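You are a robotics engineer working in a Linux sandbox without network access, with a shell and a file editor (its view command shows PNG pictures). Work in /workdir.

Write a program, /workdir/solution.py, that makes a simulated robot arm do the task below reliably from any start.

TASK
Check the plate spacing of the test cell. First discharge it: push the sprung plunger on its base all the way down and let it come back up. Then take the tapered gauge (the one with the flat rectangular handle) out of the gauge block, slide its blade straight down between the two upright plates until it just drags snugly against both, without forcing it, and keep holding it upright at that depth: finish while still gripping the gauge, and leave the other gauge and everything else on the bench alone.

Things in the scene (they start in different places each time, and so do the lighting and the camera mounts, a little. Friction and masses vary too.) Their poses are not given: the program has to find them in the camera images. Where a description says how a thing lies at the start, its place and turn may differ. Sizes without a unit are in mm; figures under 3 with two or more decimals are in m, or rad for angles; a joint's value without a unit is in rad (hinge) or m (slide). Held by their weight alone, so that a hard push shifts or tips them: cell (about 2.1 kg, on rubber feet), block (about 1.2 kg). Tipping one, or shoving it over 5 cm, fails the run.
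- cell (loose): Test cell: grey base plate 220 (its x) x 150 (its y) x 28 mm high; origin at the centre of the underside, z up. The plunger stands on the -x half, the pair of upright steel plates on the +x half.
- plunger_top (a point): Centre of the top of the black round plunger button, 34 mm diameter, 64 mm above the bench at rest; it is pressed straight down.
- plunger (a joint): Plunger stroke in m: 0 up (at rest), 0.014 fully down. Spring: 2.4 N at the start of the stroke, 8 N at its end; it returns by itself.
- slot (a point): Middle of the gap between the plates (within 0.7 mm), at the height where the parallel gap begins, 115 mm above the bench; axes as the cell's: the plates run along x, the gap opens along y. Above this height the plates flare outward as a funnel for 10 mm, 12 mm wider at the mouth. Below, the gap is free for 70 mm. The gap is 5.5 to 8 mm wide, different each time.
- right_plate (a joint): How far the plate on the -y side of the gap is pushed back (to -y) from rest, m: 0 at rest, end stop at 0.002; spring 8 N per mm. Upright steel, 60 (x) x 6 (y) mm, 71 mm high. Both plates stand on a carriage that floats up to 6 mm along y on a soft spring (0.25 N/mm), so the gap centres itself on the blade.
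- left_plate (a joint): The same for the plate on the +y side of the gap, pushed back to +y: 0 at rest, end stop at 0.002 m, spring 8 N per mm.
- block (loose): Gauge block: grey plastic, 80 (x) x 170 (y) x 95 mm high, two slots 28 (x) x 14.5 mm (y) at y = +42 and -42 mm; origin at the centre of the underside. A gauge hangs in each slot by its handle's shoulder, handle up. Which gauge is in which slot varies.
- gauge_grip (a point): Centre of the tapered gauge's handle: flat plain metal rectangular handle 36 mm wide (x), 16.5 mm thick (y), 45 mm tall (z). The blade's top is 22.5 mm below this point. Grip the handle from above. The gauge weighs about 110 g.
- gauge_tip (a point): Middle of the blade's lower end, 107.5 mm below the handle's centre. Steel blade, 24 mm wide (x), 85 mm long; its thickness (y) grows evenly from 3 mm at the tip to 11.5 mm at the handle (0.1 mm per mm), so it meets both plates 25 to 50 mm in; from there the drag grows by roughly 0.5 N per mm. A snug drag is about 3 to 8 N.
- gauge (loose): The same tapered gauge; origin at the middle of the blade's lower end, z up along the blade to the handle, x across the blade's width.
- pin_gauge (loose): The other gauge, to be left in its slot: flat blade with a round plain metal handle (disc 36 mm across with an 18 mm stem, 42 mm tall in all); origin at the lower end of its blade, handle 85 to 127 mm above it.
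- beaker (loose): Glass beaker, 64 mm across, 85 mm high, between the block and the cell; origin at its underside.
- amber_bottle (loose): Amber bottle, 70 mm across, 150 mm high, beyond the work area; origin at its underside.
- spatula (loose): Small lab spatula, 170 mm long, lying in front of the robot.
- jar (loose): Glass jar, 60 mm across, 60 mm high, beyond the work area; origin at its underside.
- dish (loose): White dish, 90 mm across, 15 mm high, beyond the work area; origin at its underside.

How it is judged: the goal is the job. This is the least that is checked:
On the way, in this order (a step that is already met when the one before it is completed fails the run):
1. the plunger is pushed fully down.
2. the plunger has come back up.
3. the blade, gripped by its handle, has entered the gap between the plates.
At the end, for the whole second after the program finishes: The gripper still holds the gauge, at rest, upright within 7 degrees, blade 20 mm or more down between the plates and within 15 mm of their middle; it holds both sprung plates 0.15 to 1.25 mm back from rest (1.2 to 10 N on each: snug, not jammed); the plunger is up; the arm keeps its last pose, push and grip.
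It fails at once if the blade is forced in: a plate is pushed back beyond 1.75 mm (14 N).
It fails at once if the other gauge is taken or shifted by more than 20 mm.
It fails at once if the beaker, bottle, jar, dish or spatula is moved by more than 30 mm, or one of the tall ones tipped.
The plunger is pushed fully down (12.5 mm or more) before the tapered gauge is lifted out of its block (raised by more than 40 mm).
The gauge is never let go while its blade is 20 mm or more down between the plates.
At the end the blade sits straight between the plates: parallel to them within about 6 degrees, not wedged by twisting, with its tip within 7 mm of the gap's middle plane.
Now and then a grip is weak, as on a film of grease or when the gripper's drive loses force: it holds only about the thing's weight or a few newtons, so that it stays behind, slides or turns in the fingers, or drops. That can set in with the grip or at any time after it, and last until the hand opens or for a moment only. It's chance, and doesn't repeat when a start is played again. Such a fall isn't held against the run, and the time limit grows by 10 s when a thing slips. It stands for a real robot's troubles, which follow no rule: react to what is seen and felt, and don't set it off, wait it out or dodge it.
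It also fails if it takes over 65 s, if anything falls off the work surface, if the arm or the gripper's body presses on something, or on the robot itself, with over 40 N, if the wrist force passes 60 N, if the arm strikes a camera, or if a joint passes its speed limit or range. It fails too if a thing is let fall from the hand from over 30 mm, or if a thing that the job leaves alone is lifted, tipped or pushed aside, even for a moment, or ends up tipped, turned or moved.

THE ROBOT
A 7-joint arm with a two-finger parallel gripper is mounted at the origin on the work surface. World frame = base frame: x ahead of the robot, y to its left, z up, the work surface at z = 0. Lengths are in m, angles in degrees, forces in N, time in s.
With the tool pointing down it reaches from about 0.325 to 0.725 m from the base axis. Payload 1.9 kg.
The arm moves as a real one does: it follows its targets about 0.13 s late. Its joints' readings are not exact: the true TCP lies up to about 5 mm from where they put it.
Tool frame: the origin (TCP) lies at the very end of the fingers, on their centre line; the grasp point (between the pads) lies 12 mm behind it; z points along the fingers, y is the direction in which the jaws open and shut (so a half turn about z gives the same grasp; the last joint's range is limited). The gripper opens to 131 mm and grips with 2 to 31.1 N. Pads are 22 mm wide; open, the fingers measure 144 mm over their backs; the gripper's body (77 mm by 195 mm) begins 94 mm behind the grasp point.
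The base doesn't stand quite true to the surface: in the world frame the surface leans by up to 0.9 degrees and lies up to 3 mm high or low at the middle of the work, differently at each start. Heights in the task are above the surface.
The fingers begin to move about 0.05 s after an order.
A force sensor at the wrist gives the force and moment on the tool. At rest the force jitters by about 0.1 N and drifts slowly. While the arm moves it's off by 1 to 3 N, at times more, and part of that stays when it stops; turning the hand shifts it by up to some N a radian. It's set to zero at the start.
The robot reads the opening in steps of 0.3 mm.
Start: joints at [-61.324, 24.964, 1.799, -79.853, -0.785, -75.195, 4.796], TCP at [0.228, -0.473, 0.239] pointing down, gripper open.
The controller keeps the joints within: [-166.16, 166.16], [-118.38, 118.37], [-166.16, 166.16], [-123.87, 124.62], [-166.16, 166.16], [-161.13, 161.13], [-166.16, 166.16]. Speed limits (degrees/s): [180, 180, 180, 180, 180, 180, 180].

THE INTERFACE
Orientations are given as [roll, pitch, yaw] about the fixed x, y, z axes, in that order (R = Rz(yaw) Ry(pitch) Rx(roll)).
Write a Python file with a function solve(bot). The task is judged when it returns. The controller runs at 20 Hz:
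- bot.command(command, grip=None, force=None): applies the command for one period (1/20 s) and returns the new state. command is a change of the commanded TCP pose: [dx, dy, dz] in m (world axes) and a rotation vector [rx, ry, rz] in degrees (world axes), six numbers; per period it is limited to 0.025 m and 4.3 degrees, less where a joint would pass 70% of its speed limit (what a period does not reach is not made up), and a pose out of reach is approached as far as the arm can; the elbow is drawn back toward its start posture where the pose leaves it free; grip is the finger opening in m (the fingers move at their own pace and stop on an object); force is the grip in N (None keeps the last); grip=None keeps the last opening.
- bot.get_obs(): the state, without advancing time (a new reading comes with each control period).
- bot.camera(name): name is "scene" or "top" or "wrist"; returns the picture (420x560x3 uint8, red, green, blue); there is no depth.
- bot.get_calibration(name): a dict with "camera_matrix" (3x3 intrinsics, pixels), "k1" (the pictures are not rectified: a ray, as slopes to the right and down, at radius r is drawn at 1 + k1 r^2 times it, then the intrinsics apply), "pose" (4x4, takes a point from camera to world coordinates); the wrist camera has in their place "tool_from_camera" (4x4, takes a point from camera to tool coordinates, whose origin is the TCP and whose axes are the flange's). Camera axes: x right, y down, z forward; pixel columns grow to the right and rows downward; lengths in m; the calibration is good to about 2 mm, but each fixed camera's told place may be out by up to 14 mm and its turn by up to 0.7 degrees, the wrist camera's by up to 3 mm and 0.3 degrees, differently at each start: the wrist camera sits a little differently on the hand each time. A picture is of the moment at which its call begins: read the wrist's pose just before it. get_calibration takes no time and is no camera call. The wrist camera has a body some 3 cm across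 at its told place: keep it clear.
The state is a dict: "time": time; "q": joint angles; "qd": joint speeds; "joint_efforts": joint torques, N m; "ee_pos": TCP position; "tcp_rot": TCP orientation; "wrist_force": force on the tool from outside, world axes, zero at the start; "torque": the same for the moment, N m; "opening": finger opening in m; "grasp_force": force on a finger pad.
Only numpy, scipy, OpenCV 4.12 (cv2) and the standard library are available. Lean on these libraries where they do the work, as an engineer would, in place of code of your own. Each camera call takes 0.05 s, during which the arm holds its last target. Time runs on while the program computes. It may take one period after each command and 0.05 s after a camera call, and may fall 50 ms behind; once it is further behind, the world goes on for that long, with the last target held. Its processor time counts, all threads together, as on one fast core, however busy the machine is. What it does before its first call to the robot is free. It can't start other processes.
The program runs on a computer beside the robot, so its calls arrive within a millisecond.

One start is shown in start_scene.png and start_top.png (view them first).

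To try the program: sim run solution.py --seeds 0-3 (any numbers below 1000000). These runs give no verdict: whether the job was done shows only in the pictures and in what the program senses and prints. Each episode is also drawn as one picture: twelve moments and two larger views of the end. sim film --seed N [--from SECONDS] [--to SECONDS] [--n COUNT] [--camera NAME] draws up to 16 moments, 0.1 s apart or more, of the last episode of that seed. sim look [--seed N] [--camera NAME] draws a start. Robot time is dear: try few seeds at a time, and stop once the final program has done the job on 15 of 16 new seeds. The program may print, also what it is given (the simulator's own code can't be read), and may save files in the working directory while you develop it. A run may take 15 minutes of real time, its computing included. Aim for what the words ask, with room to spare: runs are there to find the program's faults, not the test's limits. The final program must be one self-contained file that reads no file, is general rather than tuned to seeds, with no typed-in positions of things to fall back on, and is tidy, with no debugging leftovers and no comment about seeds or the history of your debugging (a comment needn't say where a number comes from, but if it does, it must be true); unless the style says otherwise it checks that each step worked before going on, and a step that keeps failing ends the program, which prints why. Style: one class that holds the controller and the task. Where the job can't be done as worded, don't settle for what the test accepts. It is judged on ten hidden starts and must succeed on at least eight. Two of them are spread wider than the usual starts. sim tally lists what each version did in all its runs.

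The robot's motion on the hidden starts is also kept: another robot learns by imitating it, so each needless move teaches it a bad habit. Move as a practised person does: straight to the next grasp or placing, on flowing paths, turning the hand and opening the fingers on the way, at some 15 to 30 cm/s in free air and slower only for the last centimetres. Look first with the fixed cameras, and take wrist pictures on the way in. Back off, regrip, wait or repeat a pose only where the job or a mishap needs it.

View /workdir/start_scene.png

View /workdir/start_top.png

```bash
cd /workdir; ls -la; sim --help; nproc; python3 -c "import cv2,scipy,numpy;print(cv2.__version__,scipy.__version__,numpy.__version__)"
```

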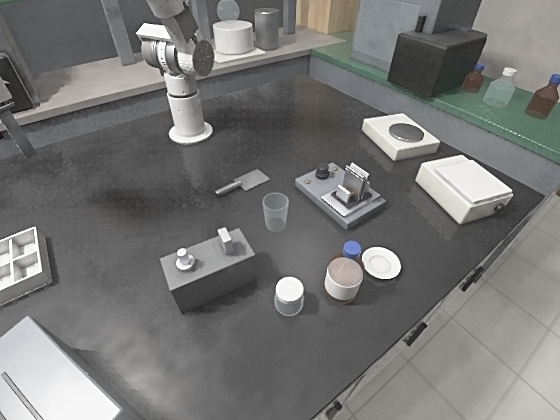

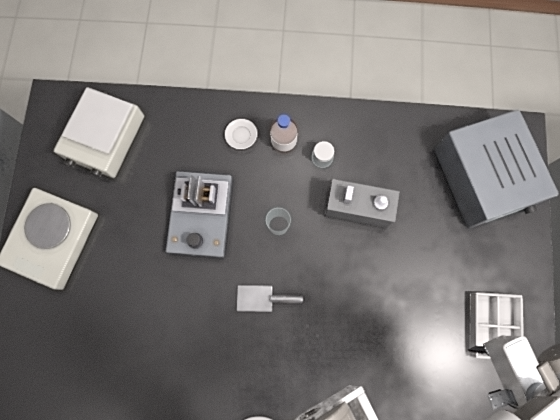

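```text
total 628
drwxr-xr-x  3 agent agent   4096 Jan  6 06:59 .
drwxr-xr-x 23 root  root    4096 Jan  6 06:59 ..
drwxr-xr-x  2 agent agent   4096 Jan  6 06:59 pics
-rw-r--r--  1 agent agent 326391 Jan  1  1970 start_scene.png
-rw-r--r--  1 agent agent 299565 Jan  1  1970 start_top.png
usage: sim [-h] {run,look,film,tally} ...

positional arguments:
  {run,look,film,tally}

options:
  -h, --help            show this help message and exit
4
4.12.0 1.16.1 2.3.5
```

```bash
cd /workdir; for c in run look film tally; do sim $c --help; done; ls pics; for s in 1 2 3; do sim look --seed $s; done; ls pics
```

```text
usage: sim run [-h] [--seeds SEEDS] [--film] program

positional arguments:
  program

options:
  -h, --help     show this help message and exit
  --seeds SEEDS
  --film
usage: sim look [-h] [--seed SEED] [--camera CAMERA]

options:
  -h, --help       show this help message and exit
  --seed SEED
  --camera CAMERA
usage: sim film [-h] [--seed SEED] [--from START] [--to STOP] [--n N]
                [--camera CAMERA]

options:
  -h, --help       show this help message and exit
  --seed SEED
  --from START
  --to STOP
  --n N
  --camera CAMERA
usage: sim tally [-h] [program]

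positional arguments:
  program

options:
  -h, --help  show this help message and exit
picture: /workdir/pics/look_1.png
picture: /workdir/pics/look_2.png
picture: /workdir/pics/look_3.png
look_1.png
look_2.png
look_3.png
```

View /workdir/pics/look_1.png

```bash
cd /workdir; mkdir -p data; cat > probe.py <<'E'
import numpy as np, pickle, time, os
def solve(bot):
    d={'obs':bot.get_obs()}
    for n in ('scene','top','wrist'):
        d[n]=bot.camera(n); d['cal_'+n]=bot.get_calibration(n)
    k=len(os.listdir('/workdir/data'))
    pickle.dump(d,open('/workdir/data/s_%d.pkl'%int(time.time()*1000),'wb'))
    np.set_printoptions(precision=4,suppress=True)
    print(d['obs']); 
    for n in ('scene','top','wrist'): print(d['cal_'+n])
E
sim run probe.py --seeds 0-1; ls data; python3 -c "
import cv2;print(cv2.imread('pics/look_1.png').shape)"
```

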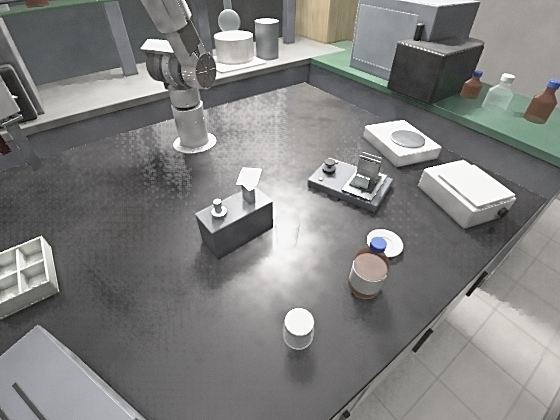

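```text
seed 0: ran (1.45 s)
  peaks (forces smoothed over 0.04 s; joint_speed as a share of its limit): {'wrist_N': 0.04, 'joint_speed': 0.0}
  printed:
    {'time': 0.0, 'q': array([-61.3193,  24.9644,   1.8792, -80.2067,  -0.6787, -75.2007,
             4.7967]), 'qd': array([-0.1958, -0.0502, -0.1369, -0.0317,  0.0396,  0.2163,  0.0204]), 'joint_efforts': array([ -0.2622, -25.6868,  -1.62  ,   8.7314,  -0.6472,   0.0047,
             0.0425]), 'ee_pos': array([ 0.2276, -0.4701,  0.2363]), 'tcp_rot': array([-179.8926,    0.3688,  -64.234 ]), 'wrist_force': array([0., 0., 0.]), 'torque': array([-0.0025, -0.0016, -0.0038]), 'grasp_force': 0.0, 'opening': 0.131246}
    {'camera_matrix': array([[293.7923,   0.    , 280.9129],
           [  0.    , 293.7923, 208.1942],
           [  0.    ,   0.    ,   1.    ]]), 'k1': -0.05279476591421624, 'pose': array([[ 0.5609,  0.5928, -0.5779,  0.9828],
           [ 0.8278, -0.3918,  0.4016, -0.3118],
           [ 0.0117, -0.7037, -0.7104,  0.6114],
           [ 0.    ,  0.    ,  0.    ,  1.    ]])}
    {'camera_matrix': array([[460.752 ,   0.    , 283.5803],
           [  0.    , 460.752 , 211.3636],
           [  0.    ,   0.    ,   1.    ]]), 'k1': -0.055042471628193874, 'pose': array([[-0.013 , -0.9816,  0.1904,  0.3651],
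           [-0.9999,  0.0141,  0.0046, -0.04  ],
           [-0.0072, -0.1904, -0.9817,  1.2208],
           [ 0.    ,  0.    ,  0.    ,  1.    ]])}
    {'camera_matrix': array([[356.5493,   0.    , 277.1298],
           [  0.    , 356.5493, 213.5895],
           [  0.    ,   0.    ,   1.    ]]), 'k1': -0.03722497210541167, 'tool_from_camera': array([[-0.0005, -0.9704, -0.2417,  0.0699],
           [ 1.    , -0.0009,  0.0014,  0.0111],
           [-0.0015, -0.2417,  0.9704, -0.1786],
           [ 0.    ,  0.    ,  0.    ,  1.    ]])}
seed 1: ran (1.45 s)
  peaks (forces smoothed over 0.04 s; joint_speed as a share of its limit): {'wrist_N': 0.13, 'joint_speed': 0.0}
  printed:
    {'time': 0.0, 'q': array([-61.3319,  25.4853,   1.8668, -79.8625,  -0.6797, -75.2014,
             4.7952]), 'qd': array([-0.1219, -0.2267,  0.068 ,  0.3038, -0.0394,  0.1395,  0.0612]), 'joint_efforts': array([  0.2143, -24.2031,  -1.381 ,   9.757 ,  -0.6002,   0.0367,
             0.042 ]), 'ee_pos': array([ 0.2285, -0.4721,  0.2335]), 'tcp_rot': array([-179.8977,    0.5463,  -64.2609]), 'wrist_force': array([0., 0., 0.]), 'torque': array([ 0.0038, -0.0086,  0.0026]), 'grasp_force': 0.0, 'opening': 0.131246}
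    {'camera_matrix': array([[293.7923,   0.    , 280.9129],
           [  0.    , 293.7923, 208.1942],
           [  0.    ,   0.    ,   1.    ]]), 'k1': -0.05279476591421624, 'pose': array([[ 0.592 ,  0.5428, -0.5957,  0.9959],
           [ 0.8059, -0.3962,  0.4399, -0.3253],
           [ 0.0028, -0.7405, -0.672 ,  0.5601],
           [ 0.    ,  0.    ,  0.    ,  1.    ]])}
    {'camera_matrix': array([[460.752 ,   0.    , 283.5803],
           [  0.    , 460.752 , 211.3636],
           [  0.    ,   0.    ,   1.    ]]), 'k1': -0.055042471628193874, 'pose': array([[-0.0415, -0.9814,  0.1873,  0.3527],
           [-0.9991,  0.0432,  0.0051, -0.0152],
           [-0.0131, -0.1869, -0.9823,  1.2355],
           [ 0.    ,  0.    ,  0.    ,  1.    ]])}
    {'camera_matrix': array([[356.5493,   0.    , 277.1298],
           [  0.    , 356.5493, 213.5895],
           [  0.    ,   0.    ,   1.    ]]), 'k1': -0.03722497210541167, 'tool_from_camera': array([[-0.0005, -0.9704, -0.2417,  0.0699],
           [ 1.    , -0.0009,  0.0014,  0.0111],
           [-0.0015, -0.2417,  0.9704, -0.1786],
           [ 0.    ,  0.    ,  0.    ,  1.    ]])}
2 run
s_1799218830489.pkl
s_1799218831540.pkl
(420, 560, 3)
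```

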